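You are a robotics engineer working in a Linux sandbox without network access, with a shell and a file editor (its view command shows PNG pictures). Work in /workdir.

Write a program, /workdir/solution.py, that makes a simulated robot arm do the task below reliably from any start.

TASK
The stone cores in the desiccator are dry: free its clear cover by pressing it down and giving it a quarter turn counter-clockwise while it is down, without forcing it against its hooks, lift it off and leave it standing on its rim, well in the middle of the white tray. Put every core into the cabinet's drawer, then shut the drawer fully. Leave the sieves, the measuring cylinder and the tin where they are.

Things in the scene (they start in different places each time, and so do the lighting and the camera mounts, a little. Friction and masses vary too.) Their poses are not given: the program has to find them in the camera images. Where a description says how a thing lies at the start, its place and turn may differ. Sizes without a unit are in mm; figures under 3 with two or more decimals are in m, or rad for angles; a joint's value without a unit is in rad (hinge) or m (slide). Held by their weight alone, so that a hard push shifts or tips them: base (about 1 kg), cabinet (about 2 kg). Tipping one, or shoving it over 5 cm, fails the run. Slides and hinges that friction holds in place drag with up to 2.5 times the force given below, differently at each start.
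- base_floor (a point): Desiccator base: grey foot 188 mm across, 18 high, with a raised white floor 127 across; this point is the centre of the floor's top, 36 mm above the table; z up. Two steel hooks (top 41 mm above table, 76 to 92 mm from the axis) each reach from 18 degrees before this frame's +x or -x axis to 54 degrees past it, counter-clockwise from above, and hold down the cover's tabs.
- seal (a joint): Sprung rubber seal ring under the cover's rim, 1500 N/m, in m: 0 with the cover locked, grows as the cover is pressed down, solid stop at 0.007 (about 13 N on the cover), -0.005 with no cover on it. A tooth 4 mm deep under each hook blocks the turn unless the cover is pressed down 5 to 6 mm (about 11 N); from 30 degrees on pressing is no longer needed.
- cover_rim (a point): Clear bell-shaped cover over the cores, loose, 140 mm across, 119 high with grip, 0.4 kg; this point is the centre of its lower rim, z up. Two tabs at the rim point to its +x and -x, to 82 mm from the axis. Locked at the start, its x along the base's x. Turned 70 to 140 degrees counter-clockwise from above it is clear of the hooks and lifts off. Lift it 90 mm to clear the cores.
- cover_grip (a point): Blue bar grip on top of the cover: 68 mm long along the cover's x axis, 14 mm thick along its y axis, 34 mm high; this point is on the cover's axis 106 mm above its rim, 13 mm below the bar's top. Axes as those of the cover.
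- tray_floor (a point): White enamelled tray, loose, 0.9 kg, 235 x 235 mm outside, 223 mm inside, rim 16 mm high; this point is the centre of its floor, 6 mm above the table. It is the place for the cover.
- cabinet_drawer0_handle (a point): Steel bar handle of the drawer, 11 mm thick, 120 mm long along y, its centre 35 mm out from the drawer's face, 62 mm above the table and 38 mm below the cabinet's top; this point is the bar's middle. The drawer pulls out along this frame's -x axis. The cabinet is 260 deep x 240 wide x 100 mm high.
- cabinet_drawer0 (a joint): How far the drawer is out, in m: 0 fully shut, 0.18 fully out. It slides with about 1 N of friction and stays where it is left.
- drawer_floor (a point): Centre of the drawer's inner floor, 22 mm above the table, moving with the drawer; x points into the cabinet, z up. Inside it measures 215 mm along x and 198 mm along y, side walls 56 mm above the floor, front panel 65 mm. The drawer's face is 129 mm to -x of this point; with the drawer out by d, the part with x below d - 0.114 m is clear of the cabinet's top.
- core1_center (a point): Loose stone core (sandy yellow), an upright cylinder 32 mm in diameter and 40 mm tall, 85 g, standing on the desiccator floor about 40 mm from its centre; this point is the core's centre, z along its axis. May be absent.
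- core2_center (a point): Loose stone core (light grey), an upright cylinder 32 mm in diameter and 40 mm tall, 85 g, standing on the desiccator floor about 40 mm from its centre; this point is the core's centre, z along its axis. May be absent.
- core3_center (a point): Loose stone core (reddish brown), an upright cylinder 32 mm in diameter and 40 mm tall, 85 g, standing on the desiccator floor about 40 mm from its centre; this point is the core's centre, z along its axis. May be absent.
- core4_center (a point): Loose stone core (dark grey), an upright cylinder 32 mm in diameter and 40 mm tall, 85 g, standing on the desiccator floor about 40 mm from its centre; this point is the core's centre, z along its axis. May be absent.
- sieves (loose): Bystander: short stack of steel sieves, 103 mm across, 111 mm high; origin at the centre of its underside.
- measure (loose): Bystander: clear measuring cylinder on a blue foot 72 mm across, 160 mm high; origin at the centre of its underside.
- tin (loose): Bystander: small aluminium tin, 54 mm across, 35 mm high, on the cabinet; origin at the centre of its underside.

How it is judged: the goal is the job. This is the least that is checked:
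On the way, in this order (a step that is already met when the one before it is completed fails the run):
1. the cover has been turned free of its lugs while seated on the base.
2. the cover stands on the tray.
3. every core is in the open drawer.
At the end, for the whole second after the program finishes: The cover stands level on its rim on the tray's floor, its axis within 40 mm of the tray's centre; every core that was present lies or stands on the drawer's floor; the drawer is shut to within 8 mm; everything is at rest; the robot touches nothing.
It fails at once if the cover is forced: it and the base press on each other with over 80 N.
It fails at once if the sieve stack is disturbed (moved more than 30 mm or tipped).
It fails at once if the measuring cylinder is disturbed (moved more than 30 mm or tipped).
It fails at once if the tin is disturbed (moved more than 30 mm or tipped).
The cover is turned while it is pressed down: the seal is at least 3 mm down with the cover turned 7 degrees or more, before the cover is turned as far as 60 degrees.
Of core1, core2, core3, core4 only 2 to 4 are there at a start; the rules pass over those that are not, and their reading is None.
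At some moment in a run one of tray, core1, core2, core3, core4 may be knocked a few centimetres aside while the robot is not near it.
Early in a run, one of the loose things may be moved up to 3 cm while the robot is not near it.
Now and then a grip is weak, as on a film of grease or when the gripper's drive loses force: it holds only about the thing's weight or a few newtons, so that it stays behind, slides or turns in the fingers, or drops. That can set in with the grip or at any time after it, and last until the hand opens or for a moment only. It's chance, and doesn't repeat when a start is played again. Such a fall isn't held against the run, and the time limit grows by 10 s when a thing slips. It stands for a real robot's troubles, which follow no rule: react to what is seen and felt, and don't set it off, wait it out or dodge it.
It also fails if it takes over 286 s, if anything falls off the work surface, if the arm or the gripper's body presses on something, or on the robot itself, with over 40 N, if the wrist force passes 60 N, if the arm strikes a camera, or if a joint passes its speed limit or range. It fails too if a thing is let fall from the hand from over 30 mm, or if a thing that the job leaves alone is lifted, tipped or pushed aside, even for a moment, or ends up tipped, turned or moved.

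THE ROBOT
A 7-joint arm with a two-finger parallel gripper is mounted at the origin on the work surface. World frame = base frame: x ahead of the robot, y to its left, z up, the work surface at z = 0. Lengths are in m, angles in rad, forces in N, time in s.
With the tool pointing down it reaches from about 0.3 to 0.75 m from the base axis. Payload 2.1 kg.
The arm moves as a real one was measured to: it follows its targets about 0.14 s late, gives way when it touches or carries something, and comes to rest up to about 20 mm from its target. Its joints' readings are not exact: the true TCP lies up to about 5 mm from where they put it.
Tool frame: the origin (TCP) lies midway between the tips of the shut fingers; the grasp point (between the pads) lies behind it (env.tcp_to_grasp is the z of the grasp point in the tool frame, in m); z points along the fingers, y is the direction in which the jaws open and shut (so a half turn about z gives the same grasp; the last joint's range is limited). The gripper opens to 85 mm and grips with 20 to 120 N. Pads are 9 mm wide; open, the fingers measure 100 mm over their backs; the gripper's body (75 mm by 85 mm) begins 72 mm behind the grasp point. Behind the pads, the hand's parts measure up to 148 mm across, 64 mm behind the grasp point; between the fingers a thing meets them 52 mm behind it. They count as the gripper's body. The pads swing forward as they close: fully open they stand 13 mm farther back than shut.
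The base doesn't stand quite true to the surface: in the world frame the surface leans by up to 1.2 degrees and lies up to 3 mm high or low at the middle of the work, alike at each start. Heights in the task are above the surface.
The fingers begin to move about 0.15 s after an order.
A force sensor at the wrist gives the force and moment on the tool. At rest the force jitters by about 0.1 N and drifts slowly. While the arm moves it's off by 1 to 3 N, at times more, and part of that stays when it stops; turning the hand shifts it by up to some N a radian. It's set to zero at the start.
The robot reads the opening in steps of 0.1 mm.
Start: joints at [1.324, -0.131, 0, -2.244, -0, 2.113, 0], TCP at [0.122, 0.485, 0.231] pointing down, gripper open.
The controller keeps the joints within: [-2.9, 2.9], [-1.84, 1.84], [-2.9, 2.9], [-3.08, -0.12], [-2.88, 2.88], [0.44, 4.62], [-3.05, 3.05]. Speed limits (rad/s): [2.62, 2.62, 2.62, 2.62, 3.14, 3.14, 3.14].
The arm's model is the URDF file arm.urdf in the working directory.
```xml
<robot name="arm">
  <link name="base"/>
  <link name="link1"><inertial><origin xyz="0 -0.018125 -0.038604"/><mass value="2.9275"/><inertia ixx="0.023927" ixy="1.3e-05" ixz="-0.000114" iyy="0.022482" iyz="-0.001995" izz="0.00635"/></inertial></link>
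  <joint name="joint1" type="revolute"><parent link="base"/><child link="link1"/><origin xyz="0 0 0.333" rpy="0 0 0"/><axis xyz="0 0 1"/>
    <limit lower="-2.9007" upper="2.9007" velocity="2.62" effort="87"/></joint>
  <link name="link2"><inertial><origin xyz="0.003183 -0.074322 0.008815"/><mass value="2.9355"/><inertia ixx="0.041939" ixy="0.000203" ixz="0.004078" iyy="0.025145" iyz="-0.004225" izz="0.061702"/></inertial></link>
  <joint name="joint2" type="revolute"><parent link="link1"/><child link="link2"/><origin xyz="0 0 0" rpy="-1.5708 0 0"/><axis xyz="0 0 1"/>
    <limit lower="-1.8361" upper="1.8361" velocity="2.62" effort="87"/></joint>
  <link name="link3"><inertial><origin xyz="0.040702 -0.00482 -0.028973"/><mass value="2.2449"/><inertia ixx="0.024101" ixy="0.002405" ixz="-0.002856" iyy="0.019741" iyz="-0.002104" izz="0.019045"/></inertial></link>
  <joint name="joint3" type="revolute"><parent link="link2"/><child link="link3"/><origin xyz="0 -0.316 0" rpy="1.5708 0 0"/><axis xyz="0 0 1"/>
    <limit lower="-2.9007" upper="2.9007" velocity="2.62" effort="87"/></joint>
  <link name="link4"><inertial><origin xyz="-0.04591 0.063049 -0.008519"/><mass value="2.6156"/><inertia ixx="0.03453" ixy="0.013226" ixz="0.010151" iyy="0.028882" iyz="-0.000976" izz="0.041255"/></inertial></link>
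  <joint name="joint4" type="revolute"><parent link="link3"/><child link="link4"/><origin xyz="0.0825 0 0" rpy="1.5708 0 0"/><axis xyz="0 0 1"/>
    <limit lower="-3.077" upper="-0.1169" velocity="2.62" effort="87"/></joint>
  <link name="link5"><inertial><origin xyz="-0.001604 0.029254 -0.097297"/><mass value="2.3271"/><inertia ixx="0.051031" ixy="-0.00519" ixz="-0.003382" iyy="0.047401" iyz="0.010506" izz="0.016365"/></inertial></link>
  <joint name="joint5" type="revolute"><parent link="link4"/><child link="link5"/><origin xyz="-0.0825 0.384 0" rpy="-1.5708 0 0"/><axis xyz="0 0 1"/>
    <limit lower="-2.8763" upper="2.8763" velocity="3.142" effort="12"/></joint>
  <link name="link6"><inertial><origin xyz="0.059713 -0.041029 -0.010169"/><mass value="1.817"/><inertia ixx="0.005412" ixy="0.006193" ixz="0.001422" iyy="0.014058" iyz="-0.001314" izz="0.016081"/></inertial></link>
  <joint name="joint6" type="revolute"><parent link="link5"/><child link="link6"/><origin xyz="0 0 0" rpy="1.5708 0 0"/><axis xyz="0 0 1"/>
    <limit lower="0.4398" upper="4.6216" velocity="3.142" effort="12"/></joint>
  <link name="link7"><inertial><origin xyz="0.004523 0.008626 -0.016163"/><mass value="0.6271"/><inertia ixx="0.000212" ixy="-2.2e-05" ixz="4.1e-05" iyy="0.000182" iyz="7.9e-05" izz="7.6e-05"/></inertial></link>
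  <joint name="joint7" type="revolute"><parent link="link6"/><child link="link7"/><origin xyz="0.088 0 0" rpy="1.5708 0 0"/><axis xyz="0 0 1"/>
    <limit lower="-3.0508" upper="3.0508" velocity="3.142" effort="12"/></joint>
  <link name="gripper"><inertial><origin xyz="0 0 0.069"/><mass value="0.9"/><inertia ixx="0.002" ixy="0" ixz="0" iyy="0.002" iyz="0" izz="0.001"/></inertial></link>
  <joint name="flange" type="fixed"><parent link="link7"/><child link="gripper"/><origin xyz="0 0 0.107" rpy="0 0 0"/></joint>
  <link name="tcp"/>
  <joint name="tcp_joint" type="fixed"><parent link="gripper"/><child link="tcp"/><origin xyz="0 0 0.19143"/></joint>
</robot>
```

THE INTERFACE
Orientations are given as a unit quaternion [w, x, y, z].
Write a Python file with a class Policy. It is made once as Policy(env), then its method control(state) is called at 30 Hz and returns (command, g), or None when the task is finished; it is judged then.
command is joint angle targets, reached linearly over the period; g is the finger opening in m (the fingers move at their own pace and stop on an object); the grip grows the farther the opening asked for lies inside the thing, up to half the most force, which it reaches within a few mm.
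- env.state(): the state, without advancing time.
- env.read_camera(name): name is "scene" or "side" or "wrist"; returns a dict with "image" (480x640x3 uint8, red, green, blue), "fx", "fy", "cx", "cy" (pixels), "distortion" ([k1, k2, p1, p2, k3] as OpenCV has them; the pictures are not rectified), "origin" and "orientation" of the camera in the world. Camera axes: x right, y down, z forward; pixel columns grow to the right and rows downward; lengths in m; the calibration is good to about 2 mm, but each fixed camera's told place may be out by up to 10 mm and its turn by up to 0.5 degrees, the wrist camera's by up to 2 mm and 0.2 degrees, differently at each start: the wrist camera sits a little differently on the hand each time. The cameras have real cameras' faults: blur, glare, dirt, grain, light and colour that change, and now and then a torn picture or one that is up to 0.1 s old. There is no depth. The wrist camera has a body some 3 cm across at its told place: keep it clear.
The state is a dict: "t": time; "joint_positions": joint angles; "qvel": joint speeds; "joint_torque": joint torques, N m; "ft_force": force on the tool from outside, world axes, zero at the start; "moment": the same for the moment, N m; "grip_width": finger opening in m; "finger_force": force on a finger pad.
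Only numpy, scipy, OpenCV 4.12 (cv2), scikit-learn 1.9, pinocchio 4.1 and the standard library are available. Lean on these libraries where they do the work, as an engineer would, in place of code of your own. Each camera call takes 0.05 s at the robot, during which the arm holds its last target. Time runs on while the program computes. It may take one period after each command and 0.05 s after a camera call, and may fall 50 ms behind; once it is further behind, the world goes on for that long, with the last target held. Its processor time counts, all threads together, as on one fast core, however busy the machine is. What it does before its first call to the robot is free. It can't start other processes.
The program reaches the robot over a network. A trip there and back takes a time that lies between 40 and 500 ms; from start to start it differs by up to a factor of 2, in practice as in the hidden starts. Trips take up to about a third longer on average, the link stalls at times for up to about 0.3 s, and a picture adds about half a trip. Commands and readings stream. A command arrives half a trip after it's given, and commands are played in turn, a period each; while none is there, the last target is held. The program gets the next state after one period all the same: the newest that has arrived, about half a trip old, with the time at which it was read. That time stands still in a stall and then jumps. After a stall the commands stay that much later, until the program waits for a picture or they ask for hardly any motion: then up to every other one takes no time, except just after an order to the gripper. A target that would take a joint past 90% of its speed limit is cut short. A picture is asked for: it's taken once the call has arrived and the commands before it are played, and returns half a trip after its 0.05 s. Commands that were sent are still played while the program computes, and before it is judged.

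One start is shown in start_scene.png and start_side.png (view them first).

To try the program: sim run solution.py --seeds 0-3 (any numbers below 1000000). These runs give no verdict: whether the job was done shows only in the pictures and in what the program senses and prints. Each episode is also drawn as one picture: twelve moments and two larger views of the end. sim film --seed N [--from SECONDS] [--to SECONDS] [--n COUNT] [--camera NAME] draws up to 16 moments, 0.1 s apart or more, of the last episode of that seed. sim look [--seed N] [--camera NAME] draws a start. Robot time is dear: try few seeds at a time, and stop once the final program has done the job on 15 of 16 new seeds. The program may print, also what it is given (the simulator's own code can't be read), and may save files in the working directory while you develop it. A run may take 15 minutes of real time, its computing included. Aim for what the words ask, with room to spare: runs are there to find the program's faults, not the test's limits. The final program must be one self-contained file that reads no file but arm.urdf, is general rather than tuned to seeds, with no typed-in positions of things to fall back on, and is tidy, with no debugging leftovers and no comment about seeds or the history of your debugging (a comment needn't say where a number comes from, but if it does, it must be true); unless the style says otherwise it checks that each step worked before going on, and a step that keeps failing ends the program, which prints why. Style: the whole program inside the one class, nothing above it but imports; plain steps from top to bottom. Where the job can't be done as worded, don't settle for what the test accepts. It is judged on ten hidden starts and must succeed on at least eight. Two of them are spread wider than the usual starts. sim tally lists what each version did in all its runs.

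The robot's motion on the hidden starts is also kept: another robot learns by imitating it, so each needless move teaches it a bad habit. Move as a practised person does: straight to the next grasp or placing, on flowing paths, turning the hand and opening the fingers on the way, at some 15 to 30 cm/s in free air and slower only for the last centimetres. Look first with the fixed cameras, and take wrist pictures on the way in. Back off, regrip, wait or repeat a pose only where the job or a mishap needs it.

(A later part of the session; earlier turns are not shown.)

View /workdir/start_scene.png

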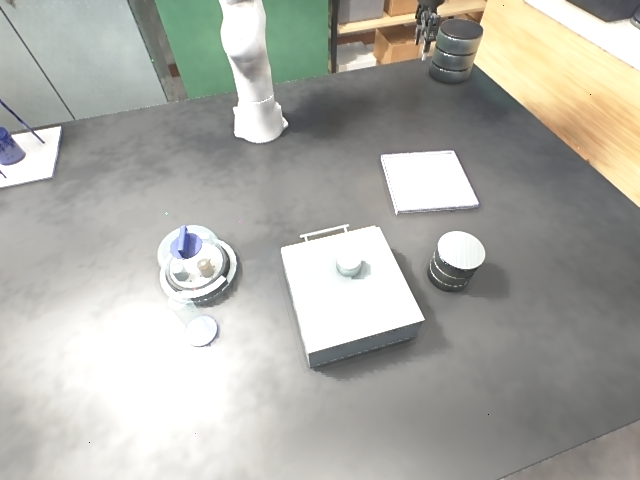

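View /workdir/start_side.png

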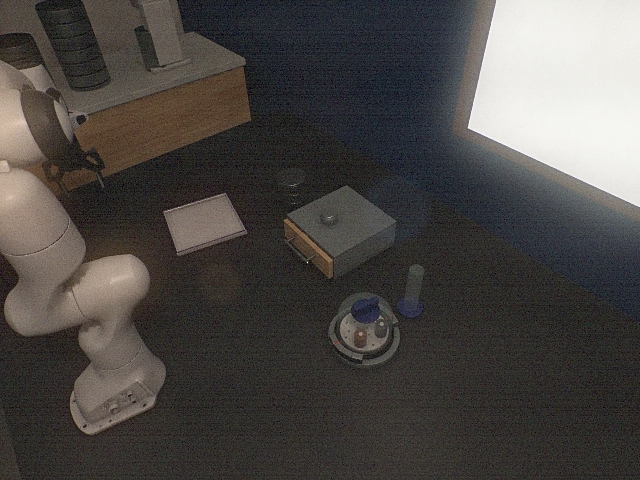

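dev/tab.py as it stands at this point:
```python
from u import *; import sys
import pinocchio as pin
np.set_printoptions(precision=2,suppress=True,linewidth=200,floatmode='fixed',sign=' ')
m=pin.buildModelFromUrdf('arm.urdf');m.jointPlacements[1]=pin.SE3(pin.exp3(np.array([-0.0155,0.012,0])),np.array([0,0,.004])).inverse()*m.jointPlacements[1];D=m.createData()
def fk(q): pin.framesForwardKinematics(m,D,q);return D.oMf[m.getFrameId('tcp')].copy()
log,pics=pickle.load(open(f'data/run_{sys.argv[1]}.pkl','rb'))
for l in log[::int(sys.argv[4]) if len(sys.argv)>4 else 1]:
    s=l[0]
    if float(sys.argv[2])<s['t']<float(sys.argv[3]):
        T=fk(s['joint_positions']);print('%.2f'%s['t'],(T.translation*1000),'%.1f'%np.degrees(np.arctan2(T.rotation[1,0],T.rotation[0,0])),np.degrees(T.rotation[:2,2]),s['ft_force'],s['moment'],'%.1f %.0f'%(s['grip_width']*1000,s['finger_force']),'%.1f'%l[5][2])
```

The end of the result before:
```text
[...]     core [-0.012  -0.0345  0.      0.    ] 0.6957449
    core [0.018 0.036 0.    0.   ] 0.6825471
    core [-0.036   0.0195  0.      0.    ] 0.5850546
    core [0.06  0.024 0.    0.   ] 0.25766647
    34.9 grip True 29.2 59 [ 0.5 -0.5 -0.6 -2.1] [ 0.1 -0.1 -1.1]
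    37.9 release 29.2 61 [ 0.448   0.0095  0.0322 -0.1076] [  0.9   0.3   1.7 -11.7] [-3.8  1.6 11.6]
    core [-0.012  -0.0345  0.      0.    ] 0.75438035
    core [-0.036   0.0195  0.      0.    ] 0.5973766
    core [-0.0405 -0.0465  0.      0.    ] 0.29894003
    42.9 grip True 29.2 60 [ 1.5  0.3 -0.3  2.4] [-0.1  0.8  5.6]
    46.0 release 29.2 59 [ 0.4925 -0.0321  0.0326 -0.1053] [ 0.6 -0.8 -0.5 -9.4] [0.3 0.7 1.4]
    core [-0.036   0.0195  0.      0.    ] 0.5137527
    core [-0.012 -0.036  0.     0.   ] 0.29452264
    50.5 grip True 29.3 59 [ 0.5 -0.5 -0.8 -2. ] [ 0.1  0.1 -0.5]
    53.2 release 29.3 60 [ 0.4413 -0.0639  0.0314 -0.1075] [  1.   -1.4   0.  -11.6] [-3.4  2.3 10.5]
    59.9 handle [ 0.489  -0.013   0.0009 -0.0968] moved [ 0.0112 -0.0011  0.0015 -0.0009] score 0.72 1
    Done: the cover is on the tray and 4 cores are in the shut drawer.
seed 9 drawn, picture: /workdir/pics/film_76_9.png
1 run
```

View /workdir/pics/o.png

View /workdir/pics/film_74_3.png

```bash
cd /workdir; cp pics/o.png pics/o0.png; python dev/show.py 9 20 70; python dev/tab.py 9 54.5 59.5 3
```

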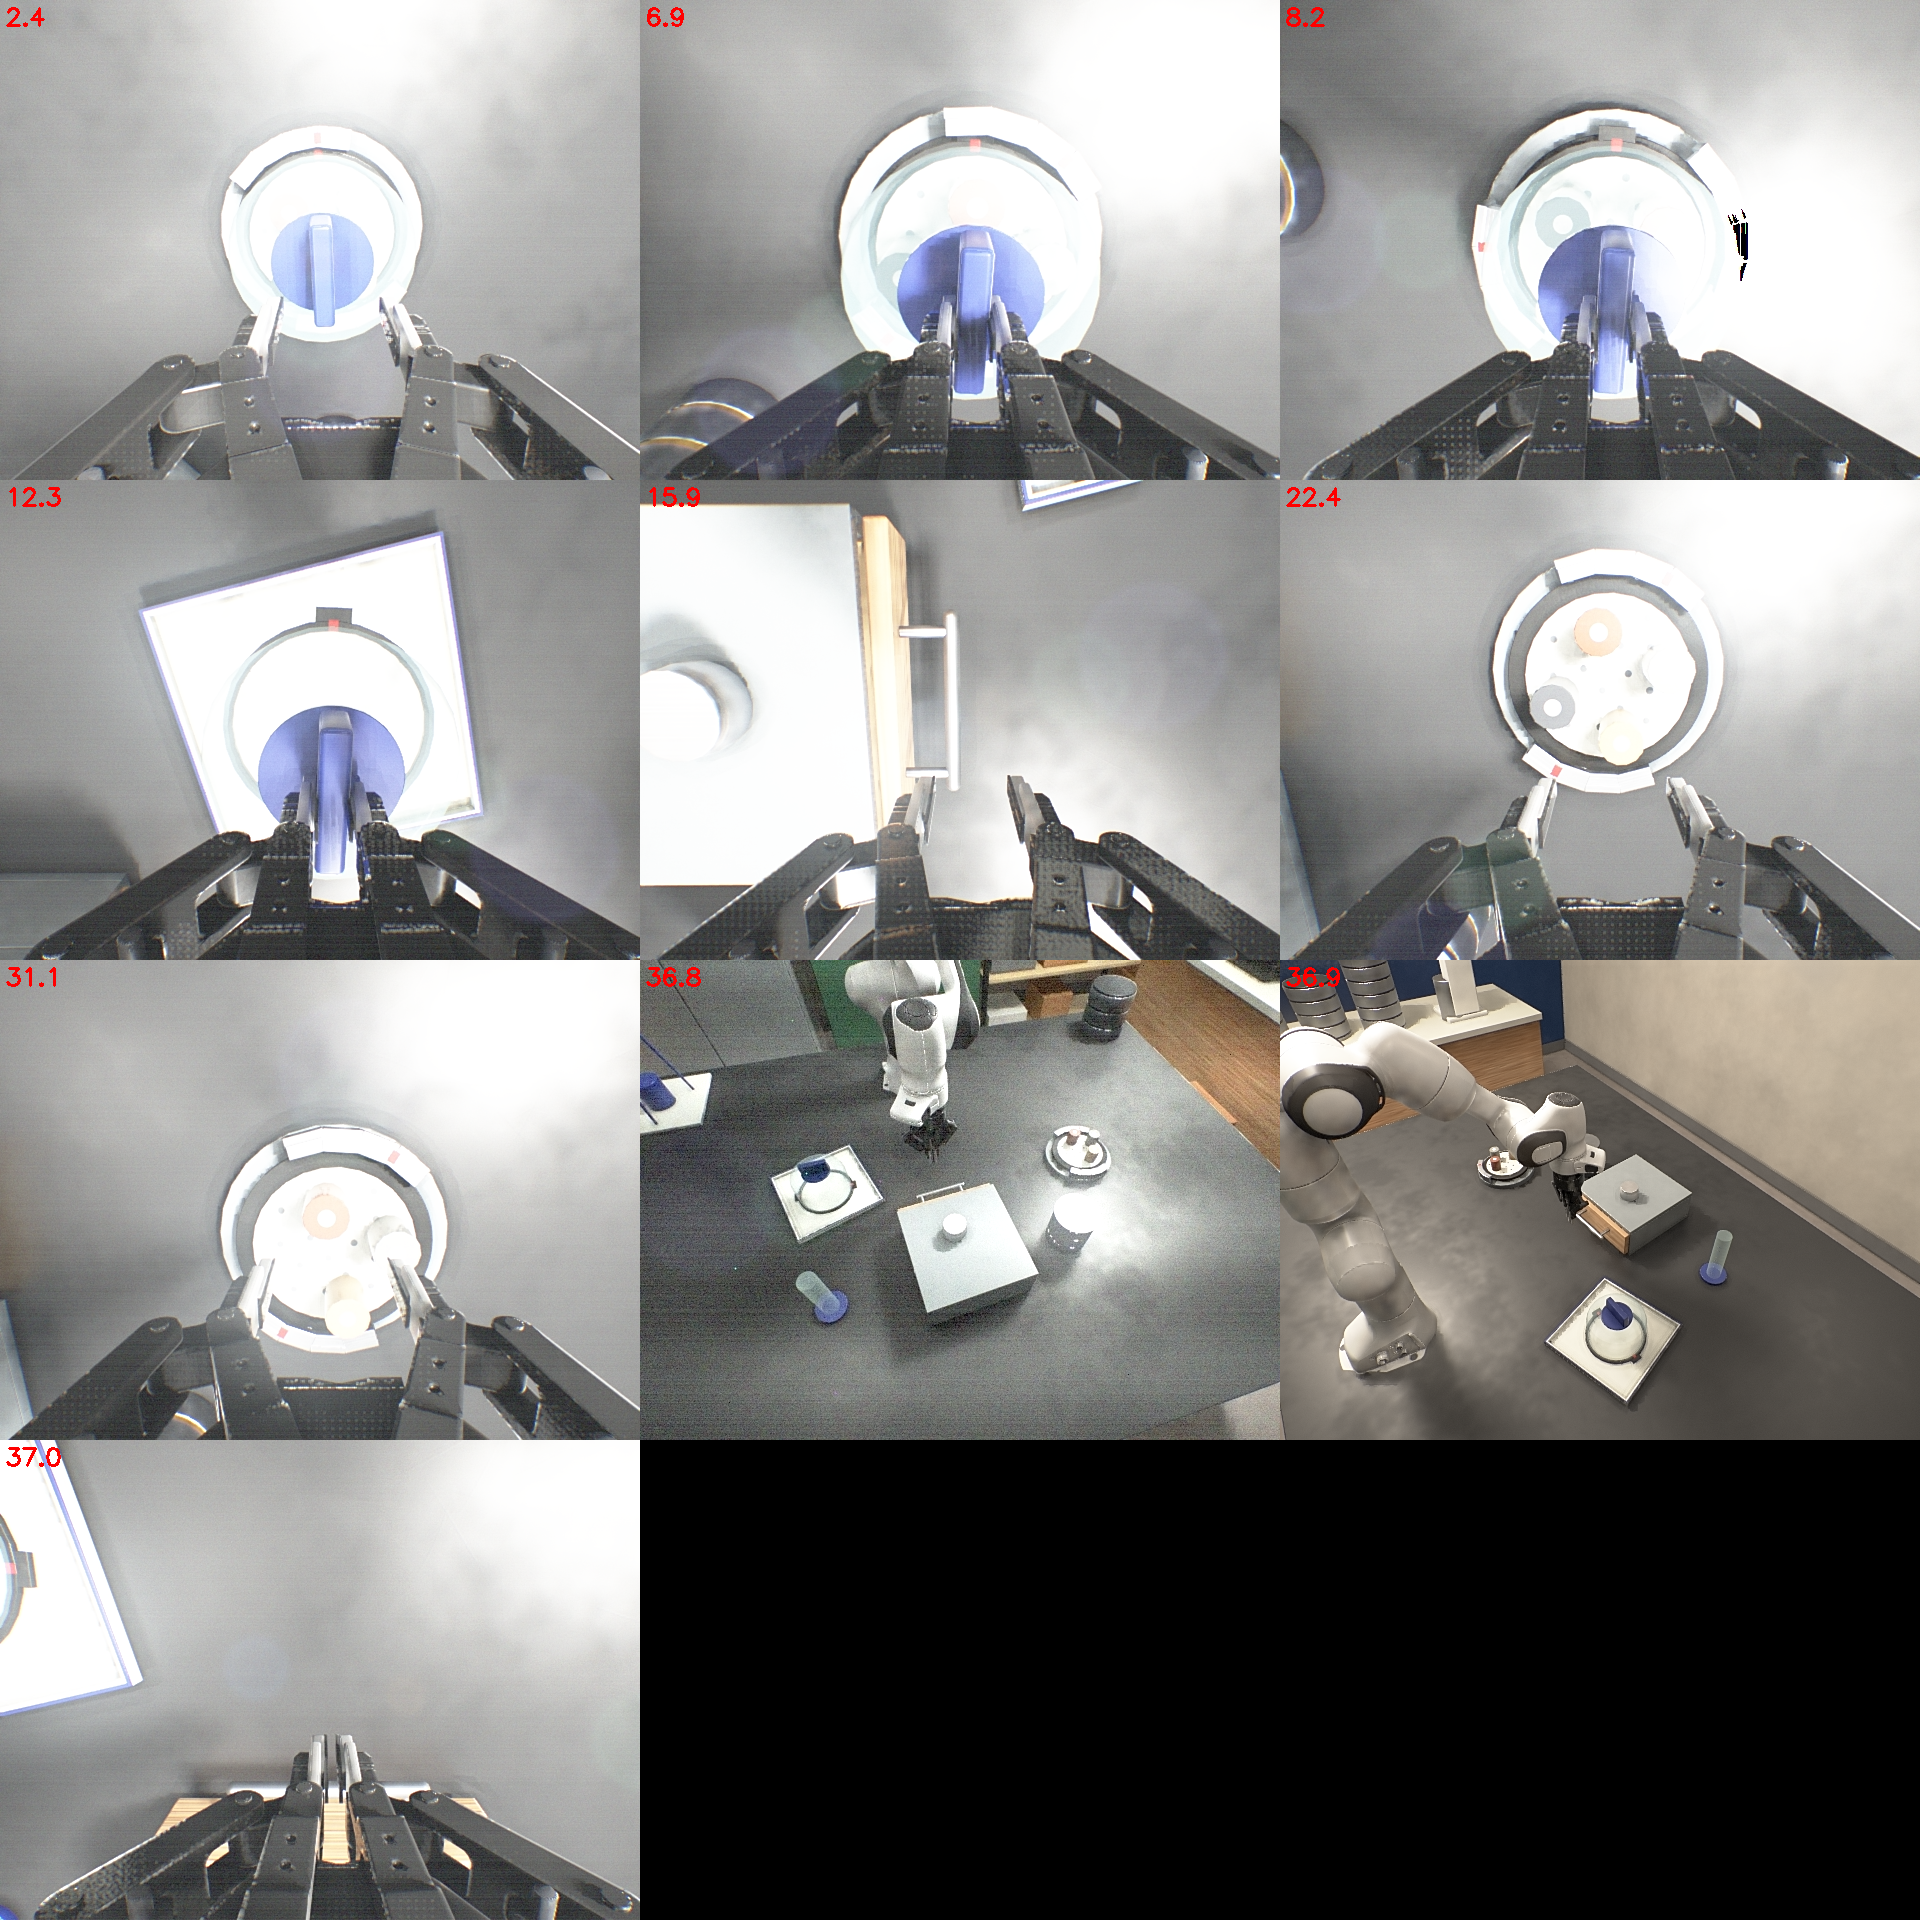

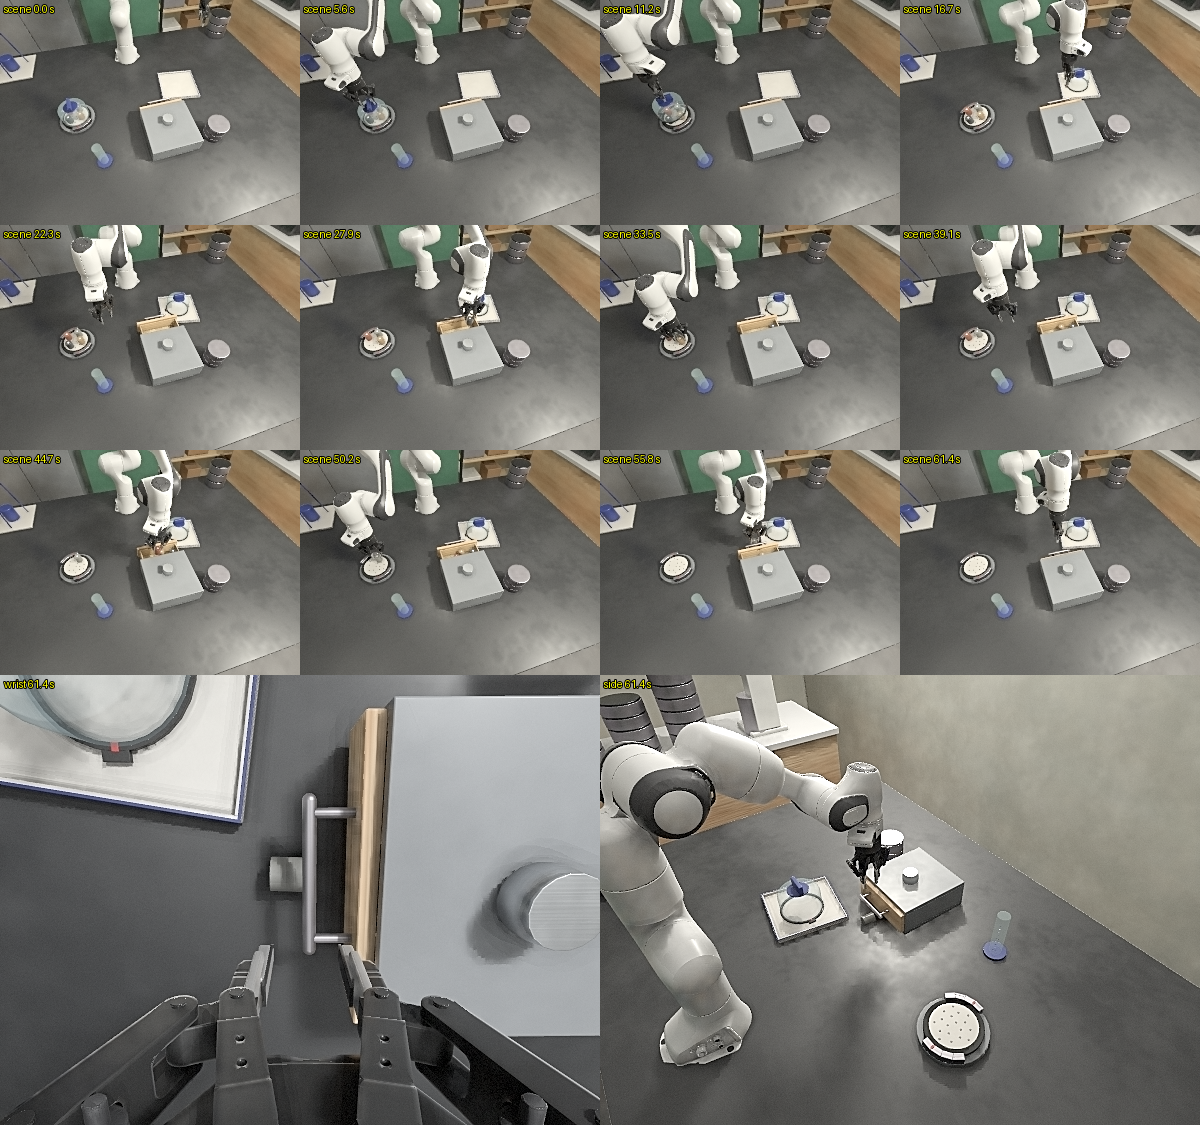

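```text
54.54 [397.33 -38.66 123.63] -5.2 [-0.78  0.07] [ 0.15 -1.35 -1.57] [ 0.08 -0.11  0.04] 29.1 59 0.0
54.64 [372.64 -24.66 122.43] -5.2 [-0.84  0.04] [-1.45  0.71 -1.39] [ 0.11 -0.04  0.03] 29.1 59 0.0
54.74 [349.69 -11.71 121.95] -5.2 [-0.65 -0.01] [-0.66 -1.18 -1.70] [ 0.14 -0.02  0.04] 29.1 59 0.0
54.83 [331.76  -2.13 119.79] -5.2 [-0.52 -0.05] [-3.27 -0.44  0.28] [ 0.18  0.06  0.03] 29.1 59 0.0
54.94 [ 319.87    4.05  112.08] -5.2 [-0.26 -0.03] [-1.85 -0.47 -0.59] [ 0.18  0.04  0.03] 29.1 59 0.0
55.04 [ 318.09    5.33   98.78] -5.3 [ 0.16  0.04] [-3.61 -0.86  0.47] [ 0.12  0.01  0.04] 29.1 59 0.0
55.14 [ 319.59    6.12   81.02] -5.2 [ 0.29  0.13] [-1.88 -1.84 -2.52] [ 0.12 -0.03  0.04] 29.1 59 0.0
55.24 [ 322.14    5.88   63.42] -5.3 [ 0.26  0.21] [-1.75  0.23 -1.44] [ 0.12 -0.03  0.04] 29.1 59 0.0
55.34 [ 325.88    4.34   50.75] -5.7 [ 0.17  0.27] [-1.51 -1.16 -2.51] [ 0.11  0.05  0.03] 29.1 59 0.0
55.44 [ 333.90    2.54   46.63] -6.0 [ 0.10  0.29] [-2.09 -0.92 -1.84] [ 0.09 -0.03  0.03] 29.1 59 0.0
55.53 [ 342.52    1.26   47.03] -6.0 [ 0.13  0.29] [-4.75 -0.87 -0.93] [ 0.21  0.76  0.02] 29.1 59 0.0
55.63 [ 350.29    0.35   47.00] -5.8 [ 0.13  0.28] [-4.93  0.36 -1.89] [ 0.36  0.73  0.03] 29.1 59 0.0
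55.74 [359.39  -0.64  47.27] -5.7 [-0.17  0.27] [-4.32  1.12 -2.84] [ 0.29  0.87  0.03] 29.1 59 0.0
55.84 [370.49  -1.95  47.98] -5.6 [-0.36  0.25] [-4.18 -1.80 -2.39] [ 0.24  0.85  0.01] 29.1 59 0.0
55.93 [382.43  -3.30  48.85] -5.6 [-0.35  0.24] [-4.64 -0.61 -1.80] [ 0.23  0.79  0.02] 29.1 59 0.0
56.04 [397.03  -4.88  49.70] -5.6 [-0.29  0.23] [-2.96 -0.53 -2.93] [ 0.20  0.79  0.03] 29.1 59 0.0
56.13 [409.23  -6.11  50.11] -5.6 [-0.25  0.22] [-4.46 -0.24 -1.72] [ 0.19  0.77  0.03] 29.1 59 0.0
56.24 [423.35  -7.48  50.27] -5.6 [-0.23  0.20] [-5.06 -0.62 -2.96] [ 0.16  0.79  0.03] 29.1 59 0.0
56.33 [435.10  -8.61  50.23] -5.6 [-0.24  0.19] [-4.07 -0.33 -2.82] [ 0.13  0.79  0.02] 29.1 59 0.0
56.43 [447.37  -9.80  50.13] -5.6 [-0.25  0.18] [-3.41 -1.18 -3.33] [ 0.09  0.68  0.01] 29.1 59 0.0
56.54 [458.25 -10.83  50.07] -5.5 [-0.22  0.16] [-3.11 -1.13 -2.16] [ 0.04  0.59  0.03] 29.1 59 0.0
56.64 [464.75 -11.47  50.03] -5.5 [-0.20  0.15] [-4.16 -1.38 -1.78] [ 0.03  0.60  0.03] 29.1 59 0.0
56.74 [467.83 -11.79  49.89] -5.5 [-0.34  0.15] [-6.64 -0.27  0.48] [ 0.21  1.44  0.01] 29.1 59 0.0
56.84 [467.73 -11.86  49.92] -5.5 [-0.72  0.14] [-6.52  0.13 -0.93] [ 0.39  1.37  0.03] 29.1 59 0.0
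56.93 [467.70 -11.86  50.00] -5.5 [-0.85  0.14] [-6.19 -0.14 -1.07] [ 0.35  1.30  0.03] 29.1 59 0.0
57.04 [467.69 -11.84  50.01] -5.5 [-0.86  0.14] [-6.07 -0.30 -0.88] [ 0.32  1.27  0.02] 29.1 59 0.0
57.14 [467.68 -11.84  49.99] -5.5 [-0.86  0.14] [-6.16 -0.40 -0.99] [ 0.29  1.26  0.03] 29.1 59 0.0
57.24 [467.83 -11.85  50.00] -5.5 [-0.87  0.14] [-7.92 -0.26 -0.26] [ 0.31  1.73  0.00] 29.1 59 0.0
57.34 [467.76 -11.84  49.98] -5.5 [-0.97  0.14] [-7.26 -0.86  0.29] [ 0.21  1.59  0.01] 29.1 59 0.0
57.43 [467.58 -11.80  50.01] -5.5 [-0.94  0.14] [-4.73 -1.27 -1.53] [ 0.15  0.98  0.02] 29.1 59 0.0
57.54 [467.24 -11.60  50.88] -5.5 [-0.19  0.15] [-1.31 -0.30 -1.81] [ 0.11 -0.02  0.03] 29.1 59 0.0
57.64 [465.17 -10.98  55.85] -5.4 [ 0.66  0.15] [-1.73 -1.28 -2.61] [ 0.08 -0.03  0.03] 29.1 59 0.0
57.74 [462.28  -9.69  68.17] -5.3 [ 1.27  0.13] [-2.14 -0.24 -1.45] [ 0.10 -0.04  0.03] 29.1 59 0.0
57.83 [457.48  -8.36  83.85] -5.1 [ 1.31  0.09] [-1.40 -0.27 -0.12] [ 0.11 -0.06  0.04] 29.1 59 0.0
57.94 [449.59  -7.29 101.70] -5.0 [ 1.06  0.03] [-2.56  0.22  0.91] [ 0.12 -0.02  0.03] 29.1 59 0.0
58.04 [442.41  -6.95 112.30] -5.0 [ 0.73 -0.00] [-2.46 -1.09  0.16] [ 0.10  0.00  0.05] 29.1 59 0.0
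58.14 [437.64  -6.97 114.00] -5.0 [ 0.39 -0.01] [-2.06 -0.77  0.14] [ 0.10 -0.02  0.03] 29.1 59 0.0
58.24 [434.32  -6.93 111.58] -5.0 [ 0.03 -0.01] [-2.30 -0.44 -1.64] [ 0.10 -0.03  0.03] 29.1 59 0.0
58.34 [432.32  -6.88 110.12] -5.0 [-0.18 -0.01] [-1.89 -0.78 -1.42] [ 0.11 -0.02  0.03] 29.1 59 0.0
58.44 [432.55  -6.90 110.77] -5.0 [-0.14 -0.01] [-0.66 -1.04 -0.91] [ 0.11 -0.02  0.03] 33.9 0 0.0
58.54 [434.44  -7.09 116.20] -5.3 [-0.03 -0.02] [-1.52 -0.83 -1.01] [ 0.10 -0.03  0.04] 34.0 0 0.0
58.64 [437.77  -7.46 126.50] -7.5 [ 0.09 -0.05] [-2.31 -1.71 -0.81] [ 0.11 -0.05  0.04] 34.0 0 0.0
58.74 [441.54  -8.26 136.95] -13.0 [ 0.15 -0.08] [-0.07 -0.73  0.35] [ 0.14 -0.05  0.04] 34.0 0 0.0
58.84 [445.27 -11.00 143.46] -22.1 [ 0.12 -0.10] [-0.48 -0.71 -0.39] [ 0.10 -0.06  0.06] 34.0 0 0.0
58.93 [448.58 -14.44 146.47] -32.2 [ 0.08 -0.11] [-2.40 -0.23 -0.96] [ 0.09 -0.07  0.04] 34.0 0 0.0
59.03 [452.94 -17.78 148.28] -43.5 [ 0.02 -0.11] [-0.65 -0.09  2.25] [ 0.09 -0.08  0.04] 34.0 0 0.0
59.14 [458.35 -20.48 149.98] -55.4 [-0.03 -0.11] [-2.13 -0.52 -1.38] [ 0.08 -0.10  0.03] 34.0 0 0.0
59.24 [463.70 -22.41 151.80] -66.4 [-0.05 -0.12] [-1.32  0.80  0.01] [ 0.09 -0.12  0.04] 34.0 0 0.0
59.34 [469.11 -24.09 154.04] -77.1 [-0.04 -0.13] [-2.07  0.83  0.49] [ 0.07 -0.14  0.04] 34.0 0 0.0
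59.44 [473.84 -25.51 156.32] -86.6 [-0.03 -0.13] [-2.97 -0.36 -1.00] [ 0.06 -0.15  0.04] 34.0 0 0.0
```

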